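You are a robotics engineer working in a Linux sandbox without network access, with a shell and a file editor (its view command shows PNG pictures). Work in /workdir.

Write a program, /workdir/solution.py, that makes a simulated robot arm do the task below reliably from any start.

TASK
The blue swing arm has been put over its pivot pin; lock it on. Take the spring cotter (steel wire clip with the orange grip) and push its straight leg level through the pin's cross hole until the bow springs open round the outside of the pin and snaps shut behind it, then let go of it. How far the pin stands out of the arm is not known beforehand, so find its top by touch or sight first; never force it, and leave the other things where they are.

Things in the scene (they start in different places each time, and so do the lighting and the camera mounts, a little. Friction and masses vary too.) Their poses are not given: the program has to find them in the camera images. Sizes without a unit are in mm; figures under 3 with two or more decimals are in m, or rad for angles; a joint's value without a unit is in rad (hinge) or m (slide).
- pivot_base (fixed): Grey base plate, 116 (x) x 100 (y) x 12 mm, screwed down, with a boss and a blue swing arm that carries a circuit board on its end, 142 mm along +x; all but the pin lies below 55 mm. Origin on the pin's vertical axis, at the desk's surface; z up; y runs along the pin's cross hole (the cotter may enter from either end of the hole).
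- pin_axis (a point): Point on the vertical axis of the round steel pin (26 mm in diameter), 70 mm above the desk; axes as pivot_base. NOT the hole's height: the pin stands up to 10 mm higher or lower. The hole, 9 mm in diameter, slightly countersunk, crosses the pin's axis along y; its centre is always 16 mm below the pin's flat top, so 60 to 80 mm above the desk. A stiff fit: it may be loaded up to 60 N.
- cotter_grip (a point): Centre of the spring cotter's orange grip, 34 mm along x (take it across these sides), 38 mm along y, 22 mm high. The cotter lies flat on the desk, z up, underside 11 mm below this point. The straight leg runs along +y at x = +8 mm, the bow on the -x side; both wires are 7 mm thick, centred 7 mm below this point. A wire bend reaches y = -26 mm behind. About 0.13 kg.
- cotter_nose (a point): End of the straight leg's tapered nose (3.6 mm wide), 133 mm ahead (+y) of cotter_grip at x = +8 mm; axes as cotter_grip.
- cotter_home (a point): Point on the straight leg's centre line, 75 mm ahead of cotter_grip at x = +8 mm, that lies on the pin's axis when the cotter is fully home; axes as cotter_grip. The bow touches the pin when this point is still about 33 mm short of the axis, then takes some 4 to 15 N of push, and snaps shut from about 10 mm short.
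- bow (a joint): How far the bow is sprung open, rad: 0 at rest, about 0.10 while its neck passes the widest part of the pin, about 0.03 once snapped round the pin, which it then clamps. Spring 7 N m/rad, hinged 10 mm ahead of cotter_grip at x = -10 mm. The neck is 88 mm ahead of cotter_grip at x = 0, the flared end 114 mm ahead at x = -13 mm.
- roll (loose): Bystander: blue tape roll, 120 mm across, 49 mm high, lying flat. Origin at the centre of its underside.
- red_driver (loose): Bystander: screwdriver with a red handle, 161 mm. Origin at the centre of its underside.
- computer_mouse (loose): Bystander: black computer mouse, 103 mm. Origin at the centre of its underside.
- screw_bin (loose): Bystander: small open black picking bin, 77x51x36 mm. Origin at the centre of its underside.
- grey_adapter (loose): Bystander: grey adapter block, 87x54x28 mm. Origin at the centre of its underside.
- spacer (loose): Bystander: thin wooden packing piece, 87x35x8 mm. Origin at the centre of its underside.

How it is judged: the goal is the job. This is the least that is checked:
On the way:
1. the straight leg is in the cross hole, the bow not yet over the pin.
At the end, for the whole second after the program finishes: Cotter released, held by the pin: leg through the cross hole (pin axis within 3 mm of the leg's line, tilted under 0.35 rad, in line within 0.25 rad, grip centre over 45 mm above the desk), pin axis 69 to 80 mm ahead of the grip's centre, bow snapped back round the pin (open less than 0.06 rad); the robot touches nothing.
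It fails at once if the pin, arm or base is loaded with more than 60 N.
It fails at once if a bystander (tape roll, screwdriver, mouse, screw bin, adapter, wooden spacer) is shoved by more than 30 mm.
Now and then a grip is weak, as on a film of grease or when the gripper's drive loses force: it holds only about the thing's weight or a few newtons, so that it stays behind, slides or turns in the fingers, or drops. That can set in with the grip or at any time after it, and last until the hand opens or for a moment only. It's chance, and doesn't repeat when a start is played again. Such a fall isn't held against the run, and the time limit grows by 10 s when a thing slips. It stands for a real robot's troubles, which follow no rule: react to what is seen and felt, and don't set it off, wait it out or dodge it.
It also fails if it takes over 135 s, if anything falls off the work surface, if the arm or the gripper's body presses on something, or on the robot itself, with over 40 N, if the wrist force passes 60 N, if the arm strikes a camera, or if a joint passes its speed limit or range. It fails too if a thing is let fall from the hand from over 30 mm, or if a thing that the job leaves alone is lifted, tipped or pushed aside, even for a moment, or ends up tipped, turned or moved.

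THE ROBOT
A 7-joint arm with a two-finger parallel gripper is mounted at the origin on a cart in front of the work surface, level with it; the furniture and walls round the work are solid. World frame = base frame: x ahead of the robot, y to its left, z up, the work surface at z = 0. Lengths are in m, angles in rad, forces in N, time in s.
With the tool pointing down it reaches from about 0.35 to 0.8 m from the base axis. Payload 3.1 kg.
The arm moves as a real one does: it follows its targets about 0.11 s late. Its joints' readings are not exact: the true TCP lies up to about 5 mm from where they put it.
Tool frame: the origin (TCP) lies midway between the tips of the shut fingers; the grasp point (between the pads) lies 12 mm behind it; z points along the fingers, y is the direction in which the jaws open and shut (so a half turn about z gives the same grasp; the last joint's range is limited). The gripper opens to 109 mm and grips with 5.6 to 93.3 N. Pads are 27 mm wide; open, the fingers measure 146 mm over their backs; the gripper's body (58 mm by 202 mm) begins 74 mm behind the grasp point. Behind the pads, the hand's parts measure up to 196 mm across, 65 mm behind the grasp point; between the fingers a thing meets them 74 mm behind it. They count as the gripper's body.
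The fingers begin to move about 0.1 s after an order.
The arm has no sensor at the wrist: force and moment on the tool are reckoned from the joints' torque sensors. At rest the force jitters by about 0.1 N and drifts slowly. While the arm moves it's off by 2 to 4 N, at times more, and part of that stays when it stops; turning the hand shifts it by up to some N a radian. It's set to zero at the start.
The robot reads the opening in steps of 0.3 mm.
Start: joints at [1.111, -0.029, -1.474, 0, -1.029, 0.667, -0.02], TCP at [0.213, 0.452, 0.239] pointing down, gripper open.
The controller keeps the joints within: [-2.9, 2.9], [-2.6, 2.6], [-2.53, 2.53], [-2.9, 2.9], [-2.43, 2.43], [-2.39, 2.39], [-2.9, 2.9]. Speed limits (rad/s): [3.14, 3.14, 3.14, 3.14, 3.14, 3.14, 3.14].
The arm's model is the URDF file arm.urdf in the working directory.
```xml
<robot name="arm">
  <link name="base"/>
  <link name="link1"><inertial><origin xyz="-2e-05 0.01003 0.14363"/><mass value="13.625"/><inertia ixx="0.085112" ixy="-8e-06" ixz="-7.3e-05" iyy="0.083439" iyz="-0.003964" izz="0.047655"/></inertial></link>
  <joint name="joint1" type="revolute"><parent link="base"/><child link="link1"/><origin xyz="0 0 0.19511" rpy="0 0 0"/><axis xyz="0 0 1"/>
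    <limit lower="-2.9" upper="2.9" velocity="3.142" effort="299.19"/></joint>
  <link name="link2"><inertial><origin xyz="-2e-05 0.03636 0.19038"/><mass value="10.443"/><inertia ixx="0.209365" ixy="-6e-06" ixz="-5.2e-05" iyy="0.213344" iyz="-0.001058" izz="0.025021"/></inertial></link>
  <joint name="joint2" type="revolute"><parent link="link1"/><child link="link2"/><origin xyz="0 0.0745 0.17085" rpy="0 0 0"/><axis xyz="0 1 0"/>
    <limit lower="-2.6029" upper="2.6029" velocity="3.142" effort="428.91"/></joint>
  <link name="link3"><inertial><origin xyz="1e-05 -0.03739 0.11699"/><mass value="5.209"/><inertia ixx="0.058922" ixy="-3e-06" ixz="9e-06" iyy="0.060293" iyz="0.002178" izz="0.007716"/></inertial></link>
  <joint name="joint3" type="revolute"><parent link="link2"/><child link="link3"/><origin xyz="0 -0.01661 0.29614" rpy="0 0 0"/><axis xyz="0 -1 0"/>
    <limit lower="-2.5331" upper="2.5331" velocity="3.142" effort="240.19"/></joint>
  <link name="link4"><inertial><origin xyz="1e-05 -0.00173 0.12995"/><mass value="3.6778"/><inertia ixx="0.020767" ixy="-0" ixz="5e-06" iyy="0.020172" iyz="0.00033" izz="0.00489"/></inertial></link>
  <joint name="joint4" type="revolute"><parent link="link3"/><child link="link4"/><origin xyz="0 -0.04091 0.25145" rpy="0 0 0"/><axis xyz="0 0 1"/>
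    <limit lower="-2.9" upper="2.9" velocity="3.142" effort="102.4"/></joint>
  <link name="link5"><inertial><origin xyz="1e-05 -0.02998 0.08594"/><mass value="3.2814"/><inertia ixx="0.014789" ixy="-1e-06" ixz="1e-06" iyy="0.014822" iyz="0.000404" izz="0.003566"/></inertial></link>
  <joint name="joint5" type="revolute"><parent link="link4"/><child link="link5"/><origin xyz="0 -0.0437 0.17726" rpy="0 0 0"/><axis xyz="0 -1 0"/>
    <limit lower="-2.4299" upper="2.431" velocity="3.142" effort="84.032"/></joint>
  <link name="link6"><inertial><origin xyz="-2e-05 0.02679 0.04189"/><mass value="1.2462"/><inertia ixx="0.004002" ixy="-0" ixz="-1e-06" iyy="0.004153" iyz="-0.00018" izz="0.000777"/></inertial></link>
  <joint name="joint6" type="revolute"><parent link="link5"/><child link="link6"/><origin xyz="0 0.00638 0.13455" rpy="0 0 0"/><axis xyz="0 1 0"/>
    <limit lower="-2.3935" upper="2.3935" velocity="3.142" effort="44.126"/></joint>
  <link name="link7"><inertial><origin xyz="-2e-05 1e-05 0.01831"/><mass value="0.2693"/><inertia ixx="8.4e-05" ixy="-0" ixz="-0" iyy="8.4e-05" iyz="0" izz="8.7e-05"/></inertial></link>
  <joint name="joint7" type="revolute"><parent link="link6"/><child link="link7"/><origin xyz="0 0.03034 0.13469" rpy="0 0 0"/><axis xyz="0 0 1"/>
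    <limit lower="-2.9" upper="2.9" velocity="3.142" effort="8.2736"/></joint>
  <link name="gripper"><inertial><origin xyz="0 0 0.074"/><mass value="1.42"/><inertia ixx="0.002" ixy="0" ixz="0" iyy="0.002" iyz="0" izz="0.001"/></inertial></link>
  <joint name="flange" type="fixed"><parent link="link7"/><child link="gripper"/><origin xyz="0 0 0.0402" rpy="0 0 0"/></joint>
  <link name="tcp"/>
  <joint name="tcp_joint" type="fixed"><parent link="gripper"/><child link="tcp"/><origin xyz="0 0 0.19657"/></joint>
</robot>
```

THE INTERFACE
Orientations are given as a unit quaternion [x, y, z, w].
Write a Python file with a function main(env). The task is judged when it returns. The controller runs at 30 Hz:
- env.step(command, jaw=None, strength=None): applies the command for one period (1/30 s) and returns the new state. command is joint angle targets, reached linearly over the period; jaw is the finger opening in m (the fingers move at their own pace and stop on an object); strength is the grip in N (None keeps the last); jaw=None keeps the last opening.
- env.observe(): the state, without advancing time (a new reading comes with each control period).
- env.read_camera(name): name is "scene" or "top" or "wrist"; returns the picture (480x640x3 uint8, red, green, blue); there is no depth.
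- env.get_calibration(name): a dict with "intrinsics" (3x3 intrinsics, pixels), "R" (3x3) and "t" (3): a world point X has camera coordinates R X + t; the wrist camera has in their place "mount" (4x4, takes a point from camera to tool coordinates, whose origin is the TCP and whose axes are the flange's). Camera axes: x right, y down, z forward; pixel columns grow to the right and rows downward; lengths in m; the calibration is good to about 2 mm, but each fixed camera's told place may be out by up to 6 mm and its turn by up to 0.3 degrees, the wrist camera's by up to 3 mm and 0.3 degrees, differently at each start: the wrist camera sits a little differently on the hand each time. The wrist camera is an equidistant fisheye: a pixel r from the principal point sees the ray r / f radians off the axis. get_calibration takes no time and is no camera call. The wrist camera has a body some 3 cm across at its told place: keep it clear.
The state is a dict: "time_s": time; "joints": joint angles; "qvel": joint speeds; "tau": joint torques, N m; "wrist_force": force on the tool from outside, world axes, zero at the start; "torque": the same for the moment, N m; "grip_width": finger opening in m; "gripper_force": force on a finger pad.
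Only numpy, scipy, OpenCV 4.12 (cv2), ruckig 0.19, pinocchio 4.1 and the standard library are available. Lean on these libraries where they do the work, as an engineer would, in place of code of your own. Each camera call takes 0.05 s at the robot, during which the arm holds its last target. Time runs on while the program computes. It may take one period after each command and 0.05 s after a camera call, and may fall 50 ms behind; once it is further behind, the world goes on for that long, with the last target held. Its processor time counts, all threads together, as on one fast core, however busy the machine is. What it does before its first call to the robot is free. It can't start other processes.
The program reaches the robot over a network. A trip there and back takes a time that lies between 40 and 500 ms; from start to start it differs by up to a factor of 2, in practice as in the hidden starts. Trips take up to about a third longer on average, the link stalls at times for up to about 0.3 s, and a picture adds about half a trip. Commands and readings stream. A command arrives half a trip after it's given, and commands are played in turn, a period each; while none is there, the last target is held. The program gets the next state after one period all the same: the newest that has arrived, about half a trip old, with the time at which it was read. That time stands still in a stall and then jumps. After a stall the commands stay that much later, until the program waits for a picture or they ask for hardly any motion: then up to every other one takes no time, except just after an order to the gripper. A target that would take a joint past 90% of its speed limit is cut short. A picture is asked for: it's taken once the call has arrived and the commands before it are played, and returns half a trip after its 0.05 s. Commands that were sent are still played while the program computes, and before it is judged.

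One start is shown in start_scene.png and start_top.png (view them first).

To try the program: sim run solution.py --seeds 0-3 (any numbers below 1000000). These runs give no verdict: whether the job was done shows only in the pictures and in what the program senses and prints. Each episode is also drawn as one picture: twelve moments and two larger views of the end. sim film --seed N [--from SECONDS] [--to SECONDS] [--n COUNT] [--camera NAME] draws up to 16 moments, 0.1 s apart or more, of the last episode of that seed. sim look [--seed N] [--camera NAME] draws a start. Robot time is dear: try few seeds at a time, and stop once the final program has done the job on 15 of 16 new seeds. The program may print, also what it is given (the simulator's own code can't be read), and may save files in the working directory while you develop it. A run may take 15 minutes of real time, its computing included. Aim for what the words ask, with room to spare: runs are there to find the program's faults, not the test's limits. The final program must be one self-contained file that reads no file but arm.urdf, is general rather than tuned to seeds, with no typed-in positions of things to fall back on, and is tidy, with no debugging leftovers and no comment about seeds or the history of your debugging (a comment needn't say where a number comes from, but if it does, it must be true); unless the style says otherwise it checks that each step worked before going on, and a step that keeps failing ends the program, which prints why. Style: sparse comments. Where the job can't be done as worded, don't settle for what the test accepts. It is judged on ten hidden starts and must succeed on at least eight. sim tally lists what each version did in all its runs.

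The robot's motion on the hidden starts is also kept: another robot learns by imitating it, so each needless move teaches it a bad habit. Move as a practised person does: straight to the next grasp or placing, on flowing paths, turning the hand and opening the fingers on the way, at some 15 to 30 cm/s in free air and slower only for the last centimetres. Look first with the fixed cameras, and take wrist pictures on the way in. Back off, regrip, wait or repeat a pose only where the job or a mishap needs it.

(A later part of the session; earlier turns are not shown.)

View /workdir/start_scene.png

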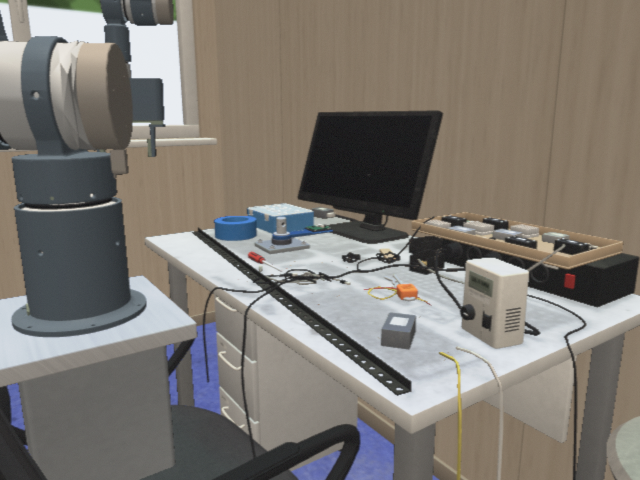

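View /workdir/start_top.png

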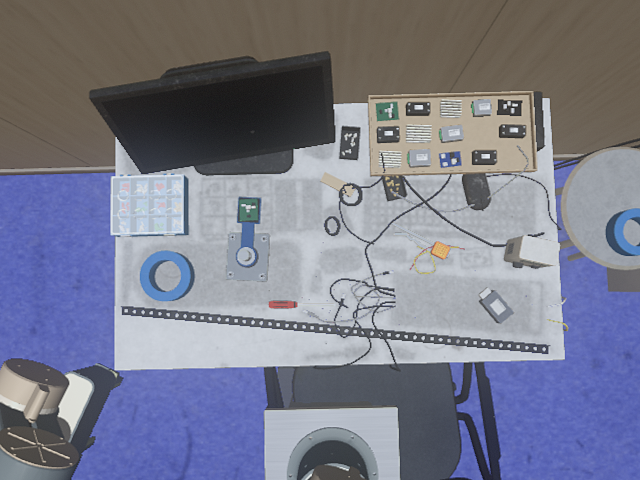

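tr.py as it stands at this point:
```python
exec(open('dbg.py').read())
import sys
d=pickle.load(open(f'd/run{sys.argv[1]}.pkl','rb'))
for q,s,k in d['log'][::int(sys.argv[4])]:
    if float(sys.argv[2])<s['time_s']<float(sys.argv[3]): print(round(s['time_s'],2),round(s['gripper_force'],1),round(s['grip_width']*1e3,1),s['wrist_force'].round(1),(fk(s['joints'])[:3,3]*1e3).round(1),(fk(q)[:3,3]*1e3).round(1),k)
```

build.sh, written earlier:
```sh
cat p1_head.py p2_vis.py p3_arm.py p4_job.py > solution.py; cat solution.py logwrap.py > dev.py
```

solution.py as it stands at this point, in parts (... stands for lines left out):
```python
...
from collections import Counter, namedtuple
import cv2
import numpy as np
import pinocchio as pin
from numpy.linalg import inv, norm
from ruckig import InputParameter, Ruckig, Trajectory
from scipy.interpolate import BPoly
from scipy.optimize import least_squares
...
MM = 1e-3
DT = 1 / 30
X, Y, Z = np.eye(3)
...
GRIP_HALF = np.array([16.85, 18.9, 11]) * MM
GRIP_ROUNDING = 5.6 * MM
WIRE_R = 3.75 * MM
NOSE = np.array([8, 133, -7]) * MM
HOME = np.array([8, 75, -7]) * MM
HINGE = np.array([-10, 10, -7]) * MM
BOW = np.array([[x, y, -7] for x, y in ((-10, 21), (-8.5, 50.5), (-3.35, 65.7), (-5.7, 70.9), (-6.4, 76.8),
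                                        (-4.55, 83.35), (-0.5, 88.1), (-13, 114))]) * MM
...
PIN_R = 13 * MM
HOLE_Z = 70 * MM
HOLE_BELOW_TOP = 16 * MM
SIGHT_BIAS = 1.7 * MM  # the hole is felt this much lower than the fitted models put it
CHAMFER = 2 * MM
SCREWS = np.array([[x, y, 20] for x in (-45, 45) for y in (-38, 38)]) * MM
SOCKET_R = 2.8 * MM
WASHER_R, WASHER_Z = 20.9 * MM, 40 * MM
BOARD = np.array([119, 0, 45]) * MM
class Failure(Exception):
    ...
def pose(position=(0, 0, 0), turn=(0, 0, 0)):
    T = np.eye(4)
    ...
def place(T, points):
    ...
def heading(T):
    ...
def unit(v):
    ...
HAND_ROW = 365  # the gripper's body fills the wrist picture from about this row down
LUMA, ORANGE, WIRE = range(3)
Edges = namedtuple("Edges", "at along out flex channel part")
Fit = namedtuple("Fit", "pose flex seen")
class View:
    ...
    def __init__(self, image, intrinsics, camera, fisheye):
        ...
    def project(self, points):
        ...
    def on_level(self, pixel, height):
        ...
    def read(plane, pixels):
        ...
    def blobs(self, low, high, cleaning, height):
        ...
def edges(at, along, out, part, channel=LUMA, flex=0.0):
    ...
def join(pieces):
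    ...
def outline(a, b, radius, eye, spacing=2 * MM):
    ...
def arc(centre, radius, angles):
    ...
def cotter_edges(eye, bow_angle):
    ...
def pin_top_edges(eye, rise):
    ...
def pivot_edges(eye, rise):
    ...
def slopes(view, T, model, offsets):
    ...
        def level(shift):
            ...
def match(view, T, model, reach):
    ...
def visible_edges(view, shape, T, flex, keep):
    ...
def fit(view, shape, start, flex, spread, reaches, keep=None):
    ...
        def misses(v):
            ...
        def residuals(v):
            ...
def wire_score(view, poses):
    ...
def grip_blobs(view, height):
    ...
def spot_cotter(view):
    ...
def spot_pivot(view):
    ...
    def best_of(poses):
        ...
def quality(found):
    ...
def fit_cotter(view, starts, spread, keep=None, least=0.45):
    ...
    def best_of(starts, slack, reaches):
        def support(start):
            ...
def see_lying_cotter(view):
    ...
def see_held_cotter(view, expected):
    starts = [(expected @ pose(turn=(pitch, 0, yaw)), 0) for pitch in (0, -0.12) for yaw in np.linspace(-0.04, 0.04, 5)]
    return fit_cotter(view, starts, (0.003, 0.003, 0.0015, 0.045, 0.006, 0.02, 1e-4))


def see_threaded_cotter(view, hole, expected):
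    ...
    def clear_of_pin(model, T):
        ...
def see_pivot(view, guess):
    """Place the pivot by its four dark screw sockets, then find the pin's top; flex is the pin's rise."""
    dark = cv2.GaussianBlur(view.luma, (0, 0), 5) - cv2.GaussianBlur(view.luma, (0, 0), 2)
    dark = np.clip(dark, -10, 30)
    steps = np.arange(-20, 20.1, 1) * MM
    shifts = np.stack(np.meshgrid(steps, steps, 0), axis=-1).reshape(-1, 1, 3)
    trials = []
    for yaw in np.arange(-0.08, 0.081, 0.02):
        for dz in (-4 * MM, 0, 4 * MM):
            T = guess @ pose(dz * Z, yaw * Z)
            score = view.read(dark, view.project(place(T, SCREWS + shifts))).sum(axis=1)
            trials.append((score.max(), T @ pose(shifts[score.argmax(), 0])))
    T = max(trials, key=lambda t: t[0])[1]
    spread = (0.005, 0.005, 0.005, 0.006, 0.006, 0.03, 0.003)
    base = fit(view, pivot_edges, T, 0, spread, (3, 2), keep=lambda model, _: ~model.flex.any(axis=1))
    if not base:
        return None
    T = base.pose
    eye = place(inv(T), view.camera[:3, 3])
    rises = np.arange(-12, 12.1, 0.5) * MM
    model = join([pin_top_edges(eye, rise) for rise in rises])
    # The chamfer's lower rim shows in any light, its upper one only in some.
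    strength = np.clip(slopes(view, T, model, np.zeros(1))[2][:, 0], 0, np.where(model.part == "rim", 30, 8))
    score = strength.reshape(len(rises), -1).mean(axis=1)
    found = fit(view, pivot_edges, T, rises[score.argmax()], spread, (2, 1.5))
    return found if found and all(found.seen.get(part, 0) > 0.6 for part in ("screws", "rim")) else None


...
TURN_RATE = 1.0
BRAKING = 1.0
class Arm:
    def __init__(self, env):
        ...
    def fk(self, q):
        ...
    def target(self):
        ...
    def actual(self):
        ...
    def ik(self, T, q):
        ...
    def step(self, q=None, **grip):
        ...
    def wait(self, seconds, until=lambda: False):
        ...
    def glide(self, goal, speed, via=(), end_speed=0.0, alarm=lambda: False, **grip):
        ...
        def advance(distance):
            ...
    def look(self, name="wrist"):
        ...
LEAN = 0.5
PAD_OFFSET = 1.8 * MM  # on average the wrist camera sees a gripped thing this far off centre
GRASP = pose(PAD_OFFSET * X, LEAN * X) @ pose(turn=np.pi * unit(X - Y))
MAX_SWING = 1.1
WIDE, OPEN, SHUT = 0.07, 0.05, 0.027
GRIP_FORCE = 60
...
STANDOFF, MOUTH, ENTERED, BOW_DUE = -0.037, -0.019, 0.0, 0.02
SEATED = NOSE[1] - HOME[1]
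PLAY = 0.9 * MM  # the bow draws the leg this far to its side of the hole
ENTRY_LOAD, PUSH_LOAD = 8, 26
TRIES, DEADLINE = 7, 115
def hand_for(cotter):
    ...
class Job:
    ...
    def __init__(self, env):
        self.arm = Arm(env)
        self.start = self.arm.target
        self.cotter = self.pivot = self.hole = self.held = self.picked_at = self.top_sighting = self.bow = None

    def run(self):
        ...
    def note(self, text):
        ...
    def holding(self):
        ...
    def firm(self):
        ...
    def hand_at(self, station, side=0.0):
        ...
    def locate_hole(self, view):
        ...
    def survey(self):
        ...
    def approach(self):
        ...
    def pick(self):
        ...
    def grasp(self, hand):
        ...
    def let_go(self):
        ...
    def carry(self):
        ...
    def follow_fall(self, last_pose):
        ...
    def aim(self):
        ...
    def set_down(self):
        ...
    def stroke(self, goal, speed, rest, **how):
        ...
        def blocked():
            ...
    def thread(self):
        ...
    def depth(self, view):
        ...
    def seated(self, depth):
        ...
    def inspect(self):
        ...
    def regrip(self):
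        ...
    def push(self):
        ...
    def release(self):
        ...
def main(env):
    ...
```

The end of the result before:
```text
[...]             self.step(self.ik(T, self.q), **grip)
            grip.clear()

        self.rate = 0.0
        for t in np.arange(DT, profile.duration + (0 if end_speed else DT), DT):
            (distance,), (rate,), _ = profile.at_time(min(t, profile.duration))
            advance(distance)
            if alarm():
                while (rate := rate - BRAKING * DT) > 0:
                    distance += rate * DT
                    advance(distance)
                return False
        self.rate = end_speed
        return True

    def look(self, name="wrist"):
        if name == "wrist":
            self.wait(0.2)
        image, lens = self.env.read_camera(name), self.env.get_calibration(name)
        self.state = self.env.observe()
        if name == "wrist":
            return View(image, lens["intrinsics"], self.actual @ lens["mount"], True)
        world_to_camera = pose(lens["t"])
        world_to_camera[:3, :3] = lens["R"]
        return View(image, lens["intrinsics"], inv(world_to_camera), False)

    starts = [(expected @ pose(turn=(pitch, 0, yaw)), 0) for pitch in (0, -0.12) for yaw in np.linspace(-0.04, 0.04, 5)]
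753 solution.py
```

```bash
cd /workdir; python3 - <<'E'
import pickle,cv2,numpy as np
c=pickle.load(open('d/cap0.pkl','rb'))
a=cv2.resize(c['top'][210:290,480:580,::-1],None,fx=9,fy=9,interpolation=cv2.INTER_CUBIC)
b=cv2.resize(c['scene'][240:360,440:560,::-1],None,fx=6,fy=6,interpolation=cv2.INTER_CUBIC)
cv2.imwrite('d/a.png',np.hstack([a,b]))
E
sim film --seed 16 --from 4.4 --to 7 --n 4 --camera scene
```

View /workdir/d/a.png

```text
picture: /workdir/pics/part_1_16.png
```

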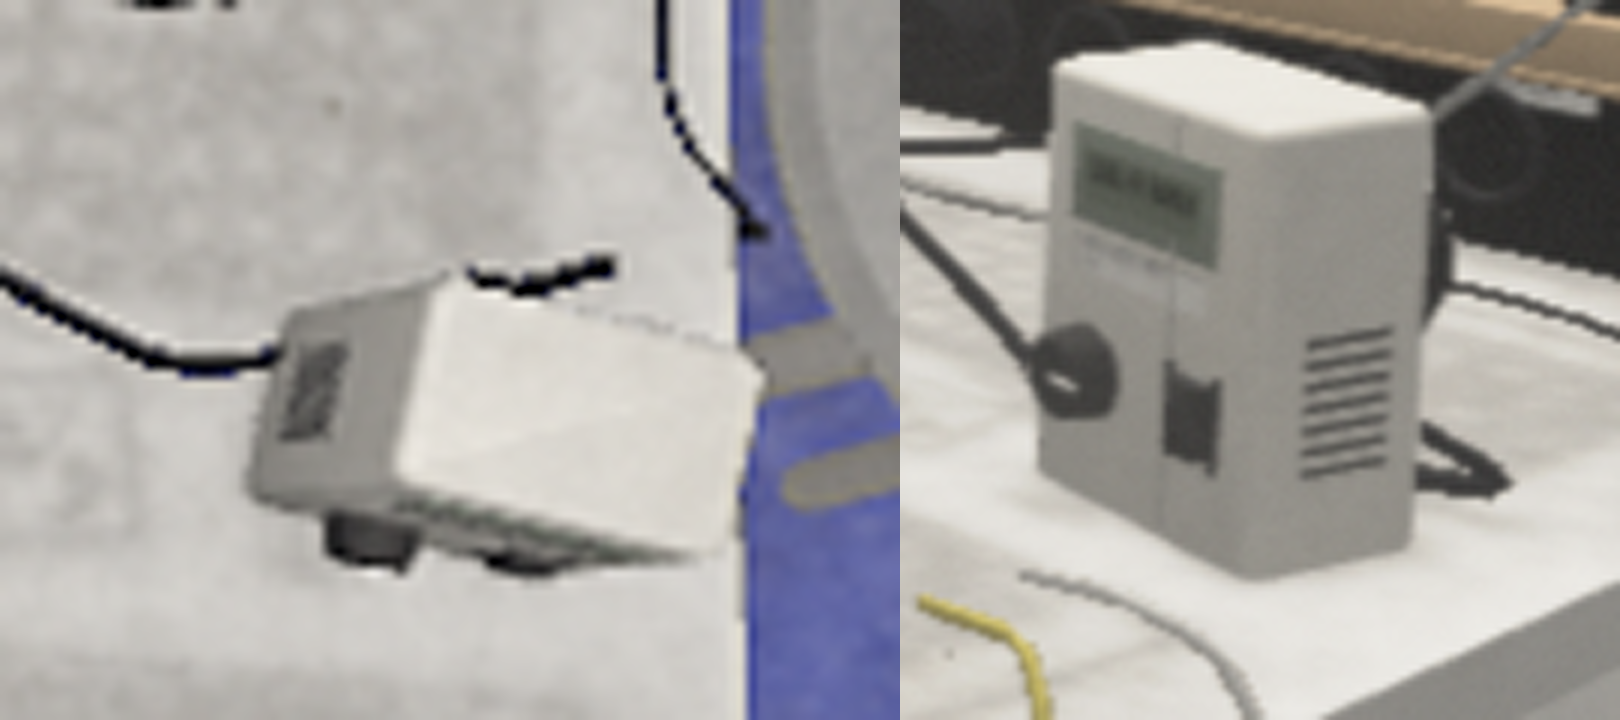

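```bash
cd /workdir; cat > t10.py <<'E'
exec(open('dbg.py').read()+open('p3_arm.py').read()+open('p4_job.py').read())
import glob
c=pickle.load(open('d/cap0.pkl','rb'));d=dict(pics=[('top',c['top'],0,0),('scene',c['scene'],0,0)],cal={'top':c['ctop'],'scene':c['cscene']})
t,s=mkview(d,0),mkview(d,1)
for a,b in(((524.4,262.8),(465.8,251)),((507.8,264.4),(463,317.5)),((529.4,241),(490,247))):
    print(least_squares(lambda p:np.r_[t.project(p)-a,s.project(p)-b],[.5,-.4,.1]).x.round(3))
for f in sorted(glob.glob('d/run*.pkl')):
    d=pickle.load(open(f,'rb'));v=mkview(d,0);T=spot_cotter(v)
    sc=wire_score(v,np.array([T@pose(turn=a*Z)@pose(dx*MM*X) for a in np.arange(.2,6.08,.025) for dx in(-1.5,0,1.5)])).max()
    g=see_lying_cotter(mkview(d,1));print(f,show(g.pose)[[0,1,5]],(show(T)-show(g.pose))[[0,1,5]],wire_score(v,T[None]).round(1),round(sc,1))
box=np.array([[x,y,z] for x in(-.029,.029) for y in np.linspace(-.101,.101,21) for z in np.linspace(-.086,-.17,12)])
for y in(-.28,-.3,-.31):
  o=[]
  for x in np.arange(.46,.57,.02):
    for a in np.arange(-.6,.61,.1):
      for b in(0,.035,.07):
        p=place(pose((x,y,.011),a*Z)@GRASP@pose(-b*Z),box);o.append(norm(np.maximum(0,np.maximum([.44,-.53,0]-p,p-[.505,-.427,.125])),axis=1).min())
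  print(y,min(o))
E
python3 t10.py
```

```text
[ 0.497 -0.432  0.114]
[ 0.496 -0.431  0.003]
[ 0.544 -0.442  0.115]
d/run0.pkl [ 491.99 -245.52   -8.62] [ 3.79 10.63  0.51] [5.1] -0.2
d/run1.pkl [ 491.98 -245.51   -8.62] [ 3.8  10.62  0.51] [5.1] -0.2
d/run1396.pkl [ 514.44 -275.16  -12.72] [9.26 4.66 0.31] [3.7] 0.1
d/run1433.pkl [ 480.66 -189.9   -26.31] [-5.15  1.38 -0.42] [6.5] -0.0
d/run2.pkl [ 491.99 -245.52   -8.62] [ 3.79 10.63  0.51] [5.1] -0.2
d/run2084.pkl [ 524.47 -232.42   10.74] [ 0.64  9.32 -0.23] [5.6] -0.1
d/run3.pkl [ 520.67 -211.95  -31.2 ] [8.68 3.52 0.17] [5.5] 0.7
d/run3097.pkl [ 497.73 -264.88  -27.25] [4.23 6.02 0.52] [3.8] -0.2
d/run4.pkl [ 474.74 -243.03  -24.36] [ 5.44 -5.04  0.49] [6.3] -0.1
d/run5.pkl [ 521.99 -247.92  -23.29] [-3.06  5.71 -0.58] [4.1] 0.1
d/run5656.pkl [ 484.94 -248.03    3.8 ] [-0.07  4.66  0.98] [4.7] -0.3
d/run6.pkl [ 555.76 -222.89  -13.53] [ 3.11  1.9  -0.31] [4.8] -0.1
d/run6064.pkl [ 543.59 -248.72  -11.15] [ 4.96 -1.64  0.17] [6.3] 0.0
d/run6519.pkl [ 531.72 -191.03   23.4 ] [8.03 3.68 0.  ] [4.8] 0.1
d/run6781.pkl [ 475.   -186.75  -34.43] [11.93  3.77  0.53] [5.2] -0.2
d/run7667.pkl [ 521.94 -291.53   19.27] [ 0.07 -0.27  1.27] [3.6] -0.1
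d/run7707.pkl [ 510.1  -278.44   18.67] [5.42 7.64 0.43] [4.2] -0.2
d/run8511.pkl [ 492.23 -196.71   17.35] [4.63 2.86 0.32] [2.2] 0.1
-0.28 0.009469912554666622
-0.3 0.0
-0.31 0.0
```

```bash
cd /workdir; python3 - <<'E'
s=open('p2_vis.py').read()
s=s.replace("    starts = [(expected @ pose(turn=(pitch, 0, yaw)), 0) for pitch in (0, -0.12) for yaw","    starts = [(expected @ pose(turn=(pitch, 0, yaw)), 0)\n              for pitch in (0, -0.12) for yaw").replace("np.arange(-12, 12.1, 0.5)","np.arange(-13, 13.1, 0.5)")
open('p2_vis.py','w').write(s)
s=open('p4_job.py').read()
s=s.replace("self.cotter = self.pivot = self.hole = self.held = self.picked_at = self.top_sighting = self.bow = None","self.cotter = self.bow = self.top_sighting = self.pivot = self.hole = None\n        self.picked_at = self.held = None")
open('p4_job.py','w').write(s)
E
sh build.sh; sim run solution.py --seeds 100-107
```

```text
seed 100: ran (18.95 s, 0.54 s of it while the program computed)
  peaks (forces smoothed over 0.04 s; joint_speed as a share of its limit): {'wrist_N': 10.59, 'joint_speed': 0.43}
  printed:
     17.3 s  locked: pin axis 76.0 mm ahead of the grip, bow 0.024 rad open
seed 101: ran (18.36 s, 0.53 s of it while the program computed)
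  peaks (forces smoothed over 0.04 s; joint_speed as a share of its limit): {'wrist_N': 8.15, 'joint_speed': 0.42}
  printed:
     16.8 s  locked: pin axis 75.5 mm ahead of the grip, bow 0.023 rad open
seed 102: ran (19.04 s, 0.55 s of it while the program computed)
  peaks (forces smoothed over 0.04 s; joint_speed as a share of its limit): {'wrist_N': 7.15, 'joint_speed': 0.41}
  printed:
     17.4 s  locked: pin axis 76.2 mm ahead of the grip, bow 0.024 rad open
seed 103: ran (27.47 s, 0.42 s of it while the program computed)
  peaks (forces smoothed over 0.04 s; joint_speed as a share of its limit): {'wrist_N': 7.53, 'joint_speed': 0.41}
  printed:
      7.3 s  the grip has gone weak
     11.1 s  the grip has gone weak
     25.8 s  locked: pin axis 76.0 mm ahead of the grip, bow 0.026 rad open
seed 104: ran (19.69 s, 0.45 s of it while the program computed)
  peaks (forces smoothed over 0.04 s; joint_speed as a share of its limit): {'wrist_N': 6.72, 'joint_speed': 0.42}
  printed:
     18.0 s  locked: pin axis 75.9 mm ahead of the grip, bow 0.026 rad open
seed 105: ran (19.68 s, 0.51 s of it while the program computed)
  peaks (forces smoothed over 0.04 s; joint_speed as a share of its limit): {'wrist_N': 8.34, 'joint_speed': 0.42}
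  printed:
     18.0 s  locked: pin axis 75.6 mm ahead of the grip, bow 0.026 rad open
seed 106: ran (19.96 s, 0.52 s of it while the program computed)
  peaks (forces smoothed over 0.04 s; joint_speed as a share of its limit): {'wrist_N': 7.86, 'joint_speed': 0.37}
  printed:
     18.3 s  locked: pin axis 75.9 mm ahead of the grip, bow 0.025 rad open
seed 107: ran (19.83 s, 0.55 s of it while the program computed)
  peaks (forces smoothed over 0.04 s; joint_speed as a share of its limit): {'wrist_N': 7.11, 'joint_speed': 0.45}
  printed:
     18.2 s  locked: pin axis 76.6 mm ahead of the grip, bow 0.021 rad open
seed 100 drawn, picture: /workdir/pics/film_39_100.png
seed 101 drawn, picture: /workdir/pics/film_39_101.png
seed 102 drawn, picture: /workdir/pics/film_39_102.png
seed 103 drawn, picture: /workdir/pics/film_39_103.png
seed 104 drawn, picture: /workdir/pics/film_39_104.png
seed 105 drawn, picture: /workdir/pics/film_39_105.png
seed 106 drawn, picture: /workdir/pics/film_39_106.png
seed 107 drawn, picture: /workdir/pics/film_39_107.png
8 run
```

```bash
cd /workdir; sim run solution.py --seeds 108-115 | grep -v drawn; python3 - <<'E'
import cv2,glob,numpy as np
I=[cv2.imread(sorted(glob.glob(f'pics/film_*_{s}.png'))[-1]) for s in range(100,116)]
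T=[cv2.putText(cv2.resize(i[675:1025,100:500],(480,420)),str(100+k),(5,25),0,.8,(0,255,255),2) for k,i in enumerate(I)]
cv2.imwrite('d/a.png',np.vstack([np.hstack(T[i:i+4]) for i in range(0,16,4)]))
T=[cv2.resize(i[780:1020,690:1140],(480,256)) for i in I]
cv2.imwrite('d/w.png',np.vstack([np.hstack(T[i:i+4]) for i in range(0,16,4)]))
E
```

View /workdir/d/a.png

View /workdir/pics/film_39_103.png

```text
seed 108: ran (20.07 s, 0.59 s of it while the program computed)
  peaks (forces smoothed over 0.04 s; joint_speed as a share of its limit): {'wrist_N': 8.29, 'joint_speed': 0.45}
  printed:
     18.4 s  locked: pin axis 76.7 mm ahead of the grip, bow 0.020 rad open
seed 109: ran (19.95 s, 0.5 s of it while the program computed)
  peaks (forces smoothed over 0.04 s; joint_speed as a share of its limit): {'wrist_N': 8.72, 'joint_speed': 0.41}
  printed:
     18.3 s  locked: pin axis 75.5 mm ahead of the grip, bow 0.028 rad open
seed 110: ran (19.44 s, 0.56 s of it while the program computed)
  peaks (forces smoothed over 0.04 s; joint_speed as a share of its limit): {'wrist_N': 7.74, 'joint_speed': 0.45}
  printed:
     17.8 s  locked: pin axis 76.5 mm ahead of the grip, bow 0.021 rad open
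seed 111: ran (20.06 s, 0.48 s of it while the program computed)
  peaks (forces smoothed over 0.04 s; joint_speed as a share of its limit): {'wrist_N': 7.67, 'joint_speed': 0.44}
  printed:
     18.4 s  locked: pin axis 76.4 mm ahead of the grip, bow 0.025 rad open
seed 112: ran (18.75 s, 0.51 s of it while the program computed)
  peaks (forces smoothed over 0.04 s; joint_speed as a share of its limit): {'wrist_N': 7.29, 'joint_speed': 0.42}
  printed:
     17.1 s  locked: pin axis 75.8 mm ahead of the grip, bow 0.027 rad open
seed 113: ran (18.07 s, 0.53 s of it while the program computed)
  peaks (forces smoothed over 0.04 s; joint_speed as a share of its limit): {'wrist_N': 7.63, 'joint_speed': 0.39}
  printed:
     16.5 s  locked: pin axis 75.8 mm ahead of the grip, bow 0.025 rad open
seed 114: ran (18.82 s, 0.7 s of it while the program computed)
  peaks (forces smoothed over 0.04 s; joint_speed as a share of its limit): {'wrist_N': 7.37, 'joint_speed': 0.42}
  printed:
     17.2 s  locked: pin axis 76.0 mm ahead of the grip, bow 0.027 rad open
seed 115: ran (20.33 s, 0.56 s of it while the program computed)
  peaks (forces smoothed over 0.04 s; joint_speed as a share of its limit): {'wrist_N': 6.97, 'joint_speed': 0.43}
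  printed:
     18.7 s  locked: pin axis 76.0 mm ahead of the grip, bow 0.021 rad open
8 run
```

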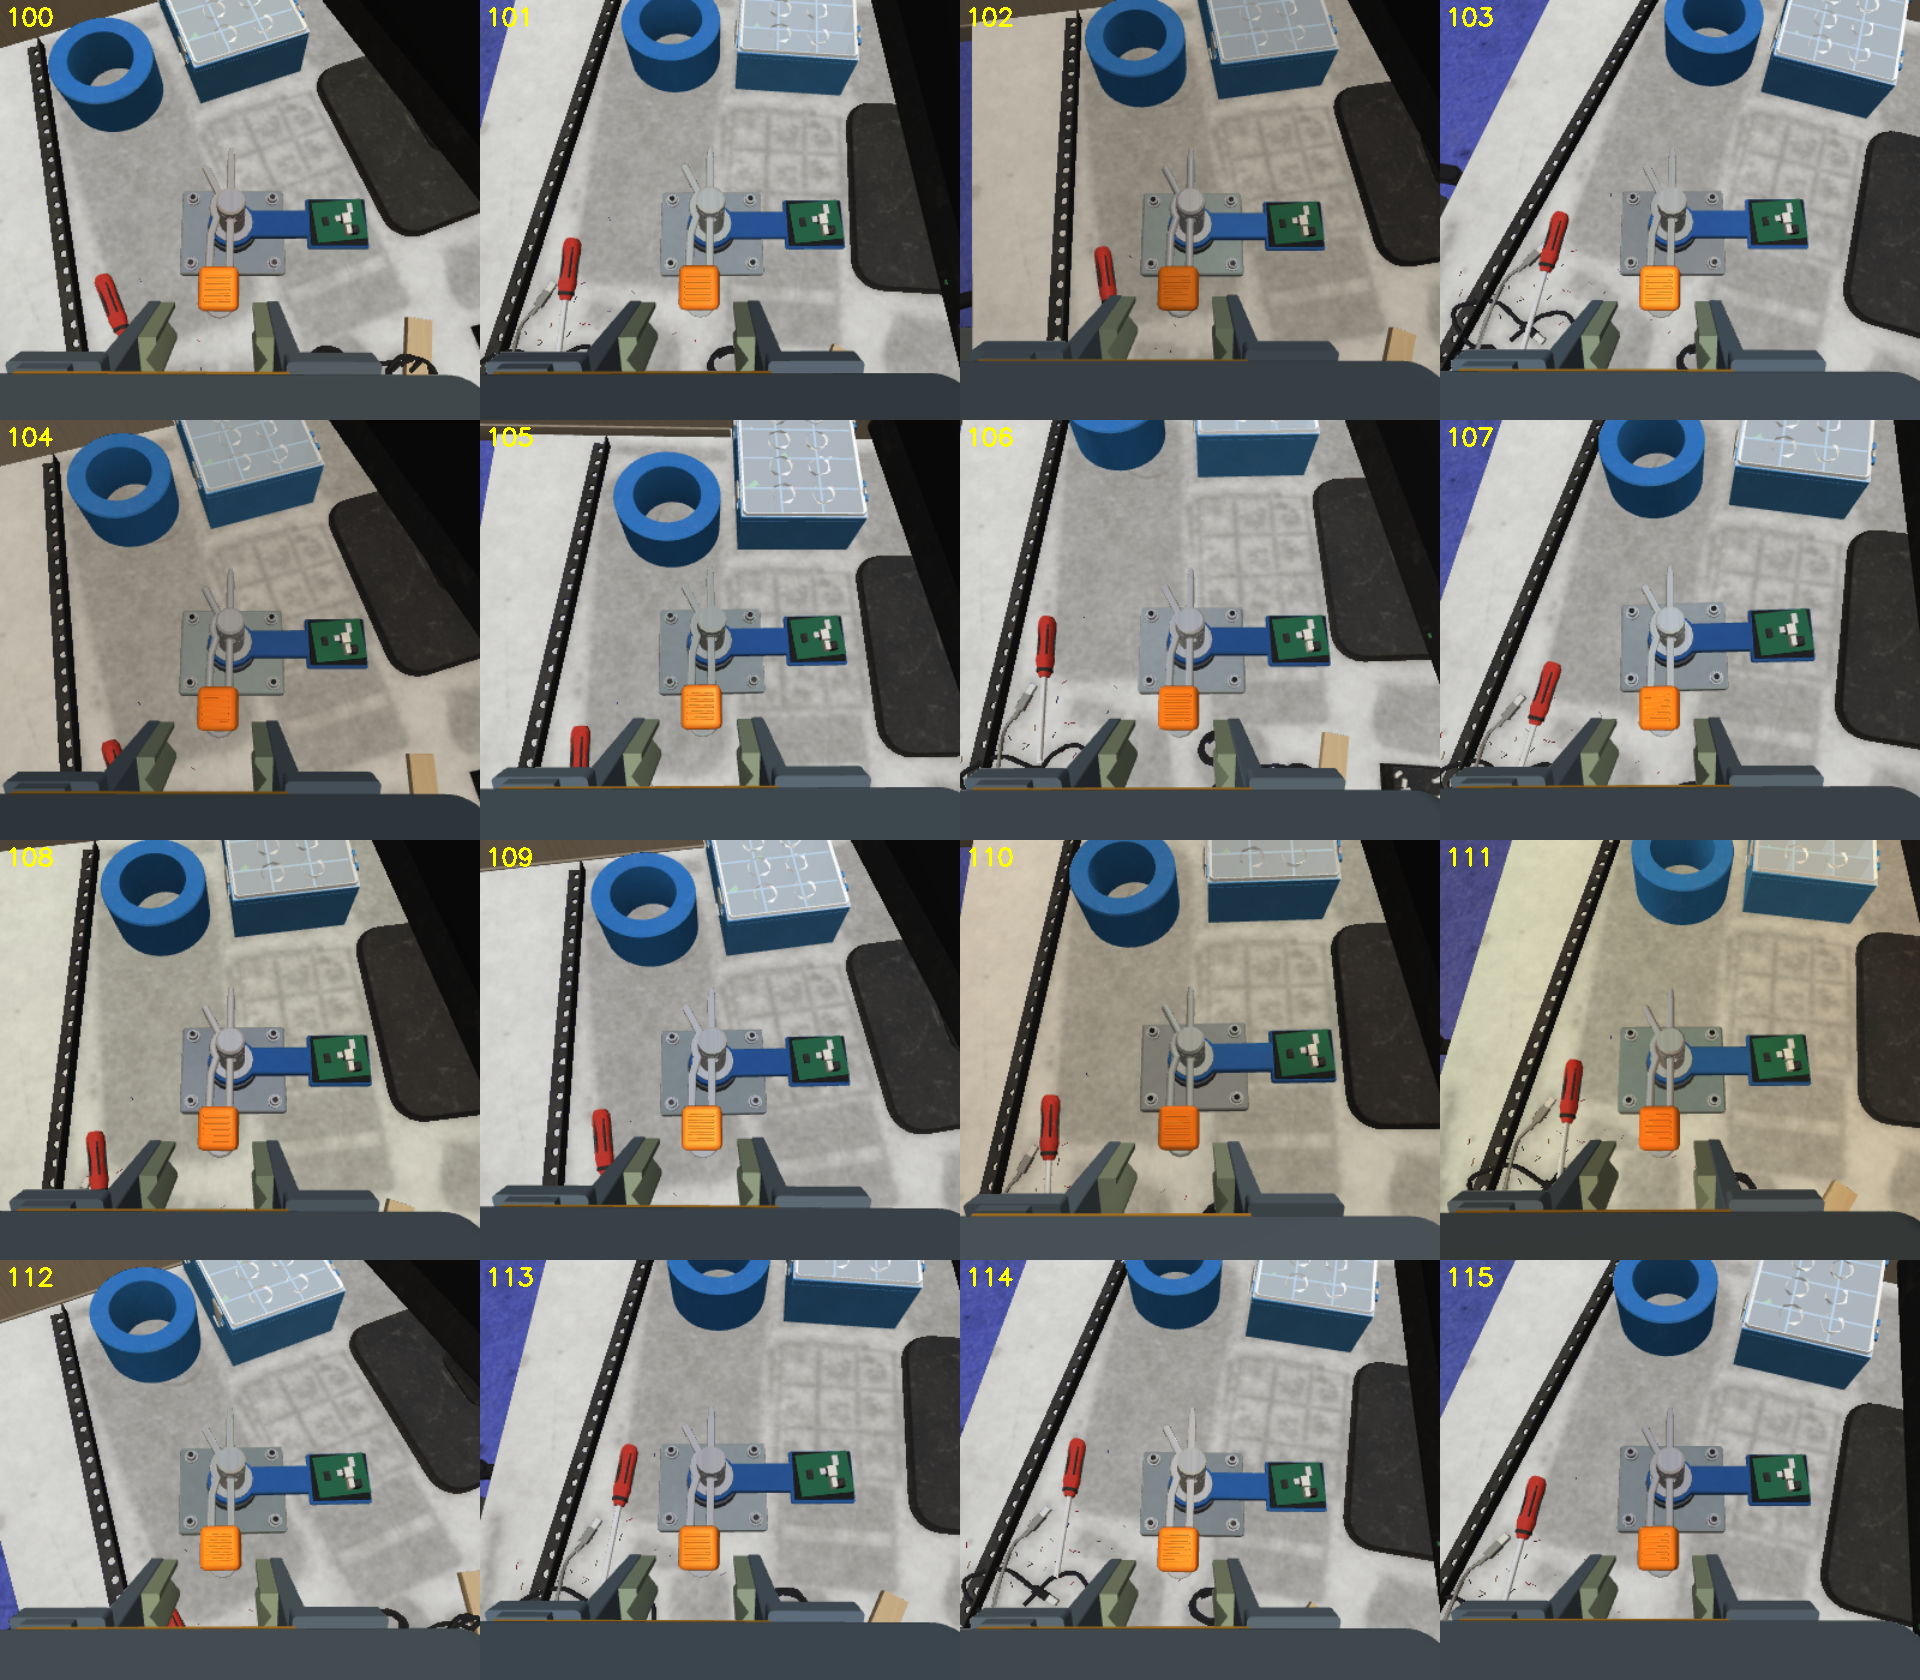

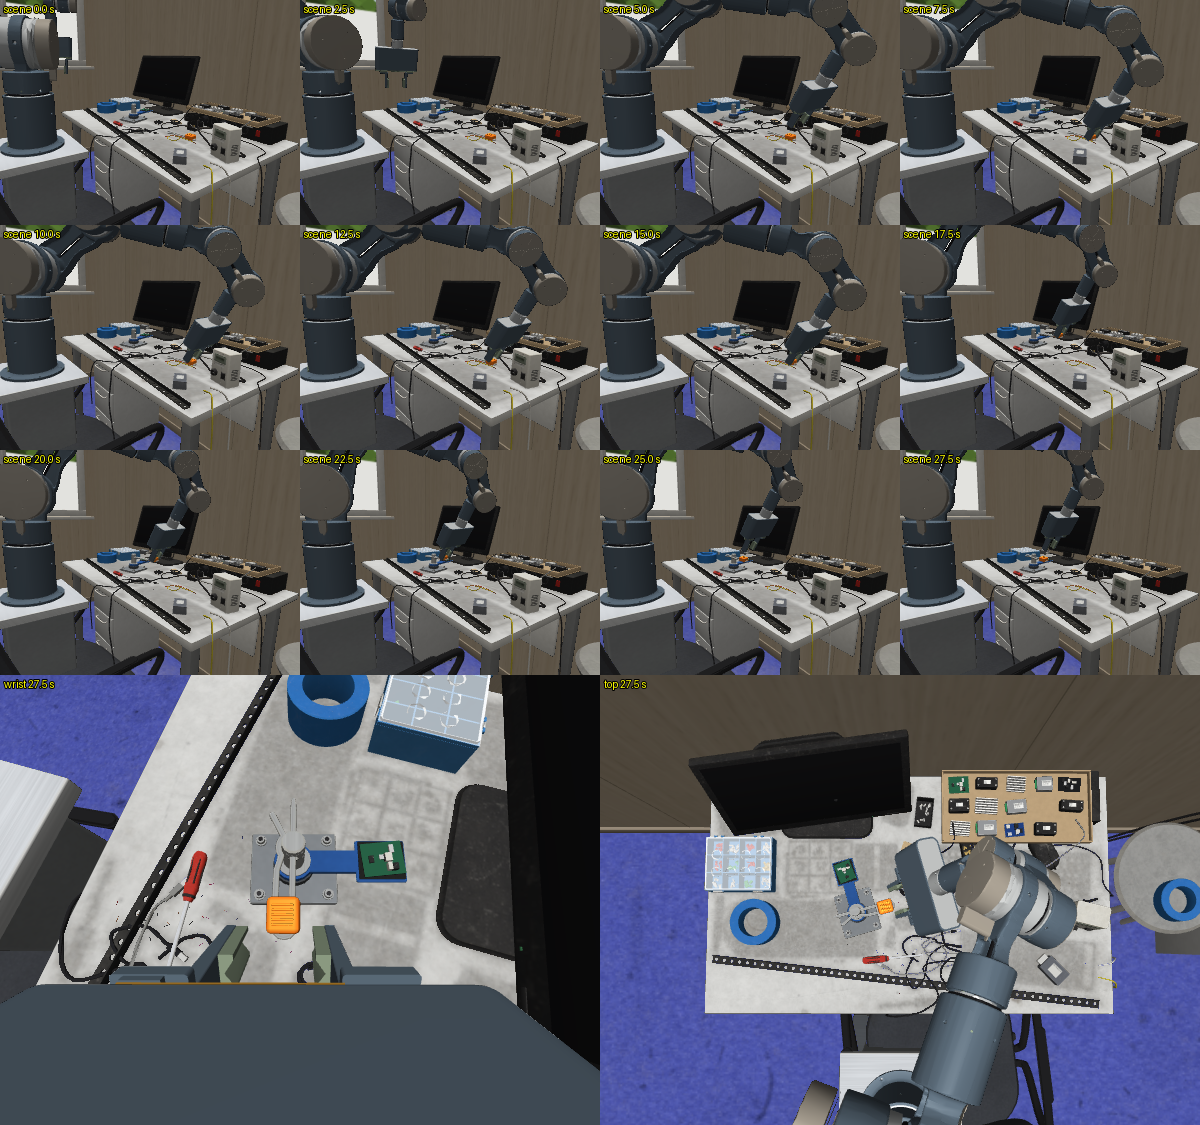

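```bash
cd /workdir; mkdir -p scratch; for f in *.py *.sh d; do [ $f != solution.py ] && mv $f scratch/; done; rm -rf __pycache__; ls; grep -nE "pickle|open\(|seed" solution.py; sim tally | tail -15
```

```text
arm.urdf
pics
scratch
solution.py
start_scene.png
start_top.png
versions 1-10: 20 runs
version 11, fc.py: 1 runs, on seeds 9; peak wrist force 9 N, highest fall 37 mm, largest shift of a thing to be left alone 0 mm
version 12, fb.py: 1 runs, on seeds 10; peak wrist force 10 N, highest fall 2 mm, largest shift of a thing to be left alone 0 mm
version 13, fa.py: 1 runs, on seeds 11; peak wrist force 8 N, highest fall 43 mm, largest shift of a thing to be left alone 37 mm
version 14, fb.py: 1 runs, on seeds 12; peak wrist force 7 N, highest fall 51 mm, largest shift of a thing to be left alone 0 mm
version 15, fa.py: 1 runs, on seeds 13; peak wrist force 56 N, highest fall 10 mm, largest shift of a thing to be left alone 0 mm
version 16, fb.py: 1 runs, on seeds 14; peak wrist force 8 N, highest fall 35 mm, largest shift of a thing to be left alone 0 mm
version 17, fa.py: 1 runs, on seeds 13; peak wrist force 7 N, highest fall 45 mm, largest shift of a thing to be left alone 0 mm
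version 18, fb.py: 1 runs, on seeds 15; peak wrist force 9 N, highest fall 34 mm, largest shift of a thing to be left alone 0 mm
version 19, fa.py: 1 runs, on seeds 16; peak wrist force 30 N, highest fall 4 mm, largest shift of a thing to be left alone 0 mm
version 20, fb.py: 1 runs, on seeds 17; peak wrist force 7 N, highest fall 7 mm, largest shift of a thing to be left alone 0 mm
version 21, fc.py: 1 runs, on seeds 16; peak wrist force 14 N, highest fall 3 mm, largest shift of a thing to be left alone 0 mm
version 22, solution.py as it stands: 16 runs, on seeds 100-115; peak wrist force 11 N, highest fall 8 mm, largest shift of a thing to be left alone 0 mm
```

```bash
cd /workdir/scratch; cp ../arm.urdf .; cat > t11.py <<'E'
exec(open('dbg.py').read())
d=pickle.load(open('d/run1433.pkl','rb'));O=[]
x,y=np.meshgrid(np.arange(.34,.56,.0005),np.arange(.2,-.1,-.0005))
for i in (2,3,4,5,7):
    v=mkview(d,i);O.append(cv2.remap(v.im[...,::-1],v.project(np.stack([x,y,x*0+.008],-1)).astype(np.float32),None,1)[:,:380])
cv2.imwrite('d/a.png',np.hstack(O))
E
python3 t11.py; python3 tr.py 1433 15.4 18.2 4; cd ..; sim film --seed 11 --from 9.8 --to 19 --n 16 --camera wrist
```

View /workdir/scratch/d/a.png

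```text
15.53 0.0 86.1 [-0.1 -1.1  0.6] [423.7 -45.  107.5] [437.8 -40.8  71.6] {}
15.66 0.0 86.1 [ 0.5 -1.1  1.1] [423.7 -45.  106.8] [443.4 -36.5  54.4] {}
15.79 0.0 86.1 [-0.  -2.7  2.3] [425.6 -46.  102.9] [448.  -30.5  37.7] {}
15.93 0.0 86.1 [-0.3 -2.5  1.5] [429.7 -45.2  93.9] [451.2 -23.9  23.6] {}
16.06 0.0 86.1 [-0.6 -2.   0.4] [434.8 -43.2  79.6] [452.8 -18.6  14.1] {}
16.19 0.0 86.1 [ 0.7 -2.5 -0.2] [440.4 -39.8  62.5] [453.5 -15.9   9.8] {}
16.32 0.0 86.1 [ 1.1 -1.9 -0.6] [445.4 -34.5  44.9] [453.6 -15.2   8.8] {}
16.46 0.0 86.1 [ 0.1 -2.2 -1.4] [449.  -27.9  28.8] [453.6 -15.1   8.7] {}
16.59 0.0 86.1 [-0.1 -2.3 -2. ] [451.1 -21.4  16.4] [453.6 -15.1   8.7] {}
16.73 0.0 86.1 [-0.9 -2.5 -0.8] [452.3 -16.9  10.3] [453.6 -15.1   8.7] {}
16.86 0.0 86.1 [-0.9 -2.1 -0.7] [453.7 -15.8   9. ] [453.6 -15.1   8.7] {}
16.99 0.0 86.1 [-0.8 -2.2 -0.7] [454.1 -15.7   9.1] [453.6 -15.1   8.7] {}
17.12 0.0 67.3 [-1.  -2.5 -1. ] [454.1 -15.7   9.1] [453.6 -15.1   8.7] {}
17.26 28.4 40.9 [-1.  -5.6  5.2] [454.  -15.3   9.3] [453.6 -15.1   8.7] {}
17.39 60.1 33.6 [ 0.4 -2.7  5. ] [454.6 -15.1   9.9] [453.6 -15.2   8.8] {}
17.52 60.6 33.6 [ 0.3 -4.7  6. ] [455.2 -15.2  10.3] [453.3 -16.7  10.5] {}
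17.66 60.1 33.6 [ 1.8 -3.   1.5] [454.8 -15.2   9.8] [452.2 -22.1  16.9] {}
17.79 60.4 33.6 [ 2.  -3.2  1.8] [454.9 -15.1   9.7] [449.5 -33.   30.6] {}
17.93 60.4 33.6 [ 1.9 -3.4  2.4] [454.9 -15.1   9.7] [445.1 -46.9  50.9] {}
18.06 60.5 33.6 [ 2.3 -3.5  2.1] [454.8 -15.1   9.7] [438.6 -58.   75.8] {}
18.19 60.0 33.6 [ 0.5 -2.4 -5.6] [451.7 -17.1  11.3] [431.1 -48.7  96.5] {}
picture: /workdir/pics/part_2_11.png
```

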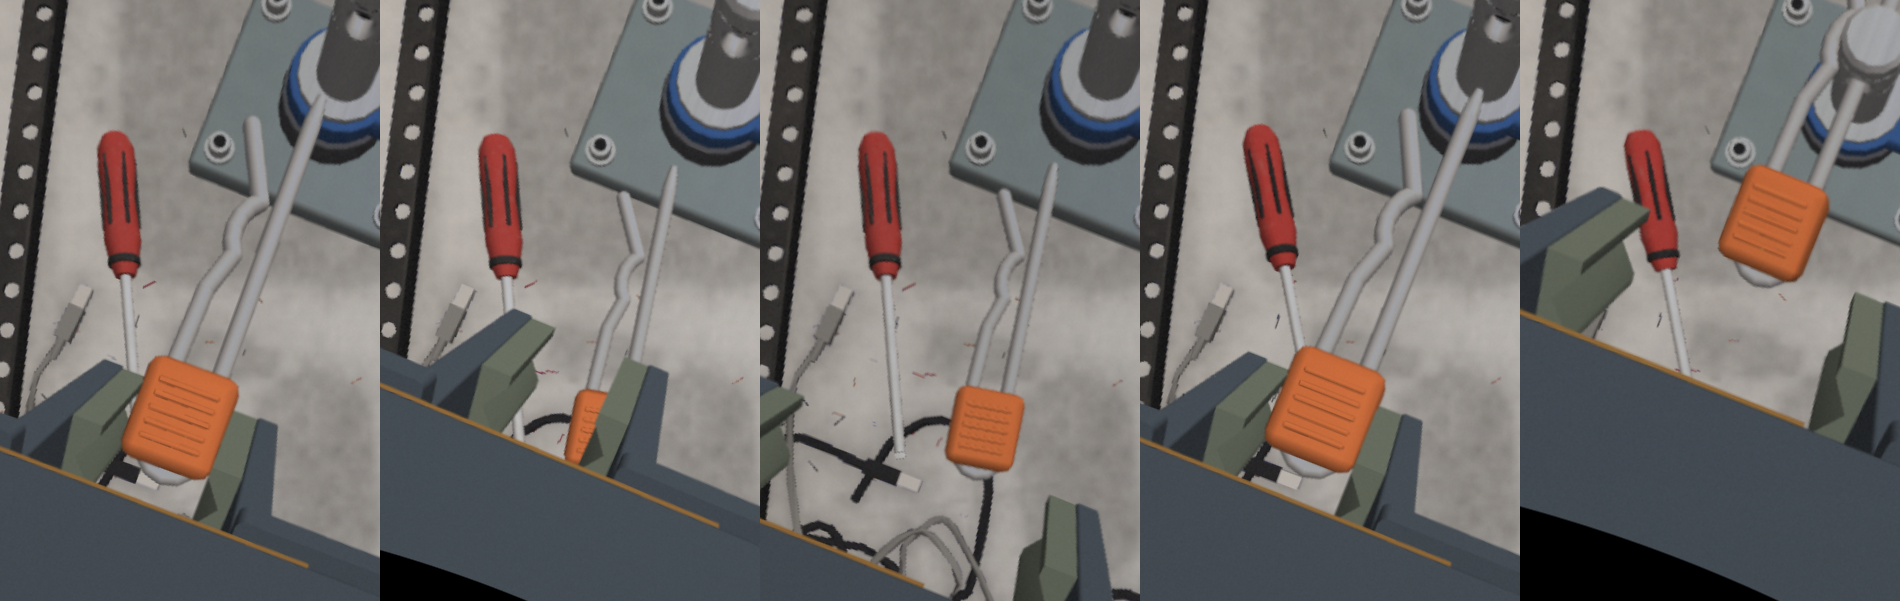

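```bash
cd /workdir; (cat solution.py scratch/logwrap.py | sed "s#f'd/run#f'scratch/d/run#"; echo "F_T,F_D,F_J=3.1,0.22,0.0346"; cat scratch/fault.py) > scratch/fd.py; sim run scratch/fd.py --seeds 11; sim tally | tail -2; cd scratch; python3 replay.py 1433 | grep lie
```

```text
seed 11: ran (30.67 s, 1.27 s of it while the program computed)
  peaks (forces smoothed over 0.04 s; joint_speed as a share of its limit): {'wrist_N': 7.51, 'joint_speed': 0.42}
  printed:
     12.0 s  the cotter slipped out of the fingers
     29.0 s  locked: pin axis 76.0 mm ahead of the grip, bow 0.021 rad open
    log 1433
seed 11 drawn, picture: /workdir/pics/film_48_11.png
1 run
version 22, solution.py as it stands: 16 runs, on seeds 100-115; peak wrist force 11 N, highest fall 8 mm, largest shift of a thing to be left alone 0 mm
version 23, scratch/fd.py: 1 runs, on seeds 11; peak wrist force 8 N, highest fall 55 mm, largest shift of a thing to be left alone 4 mm
1433 1 4.7 lie  [ 480.66 -189.89    8.38   -0.03    0.01  -26.3 ] [0.79 1.   0.67] 0.03
1433 4 14.5 lie  [452.49 -14.88  15.19   0.83   0.07 -11.41] [0.79 0.66 0.82] 0.03
```

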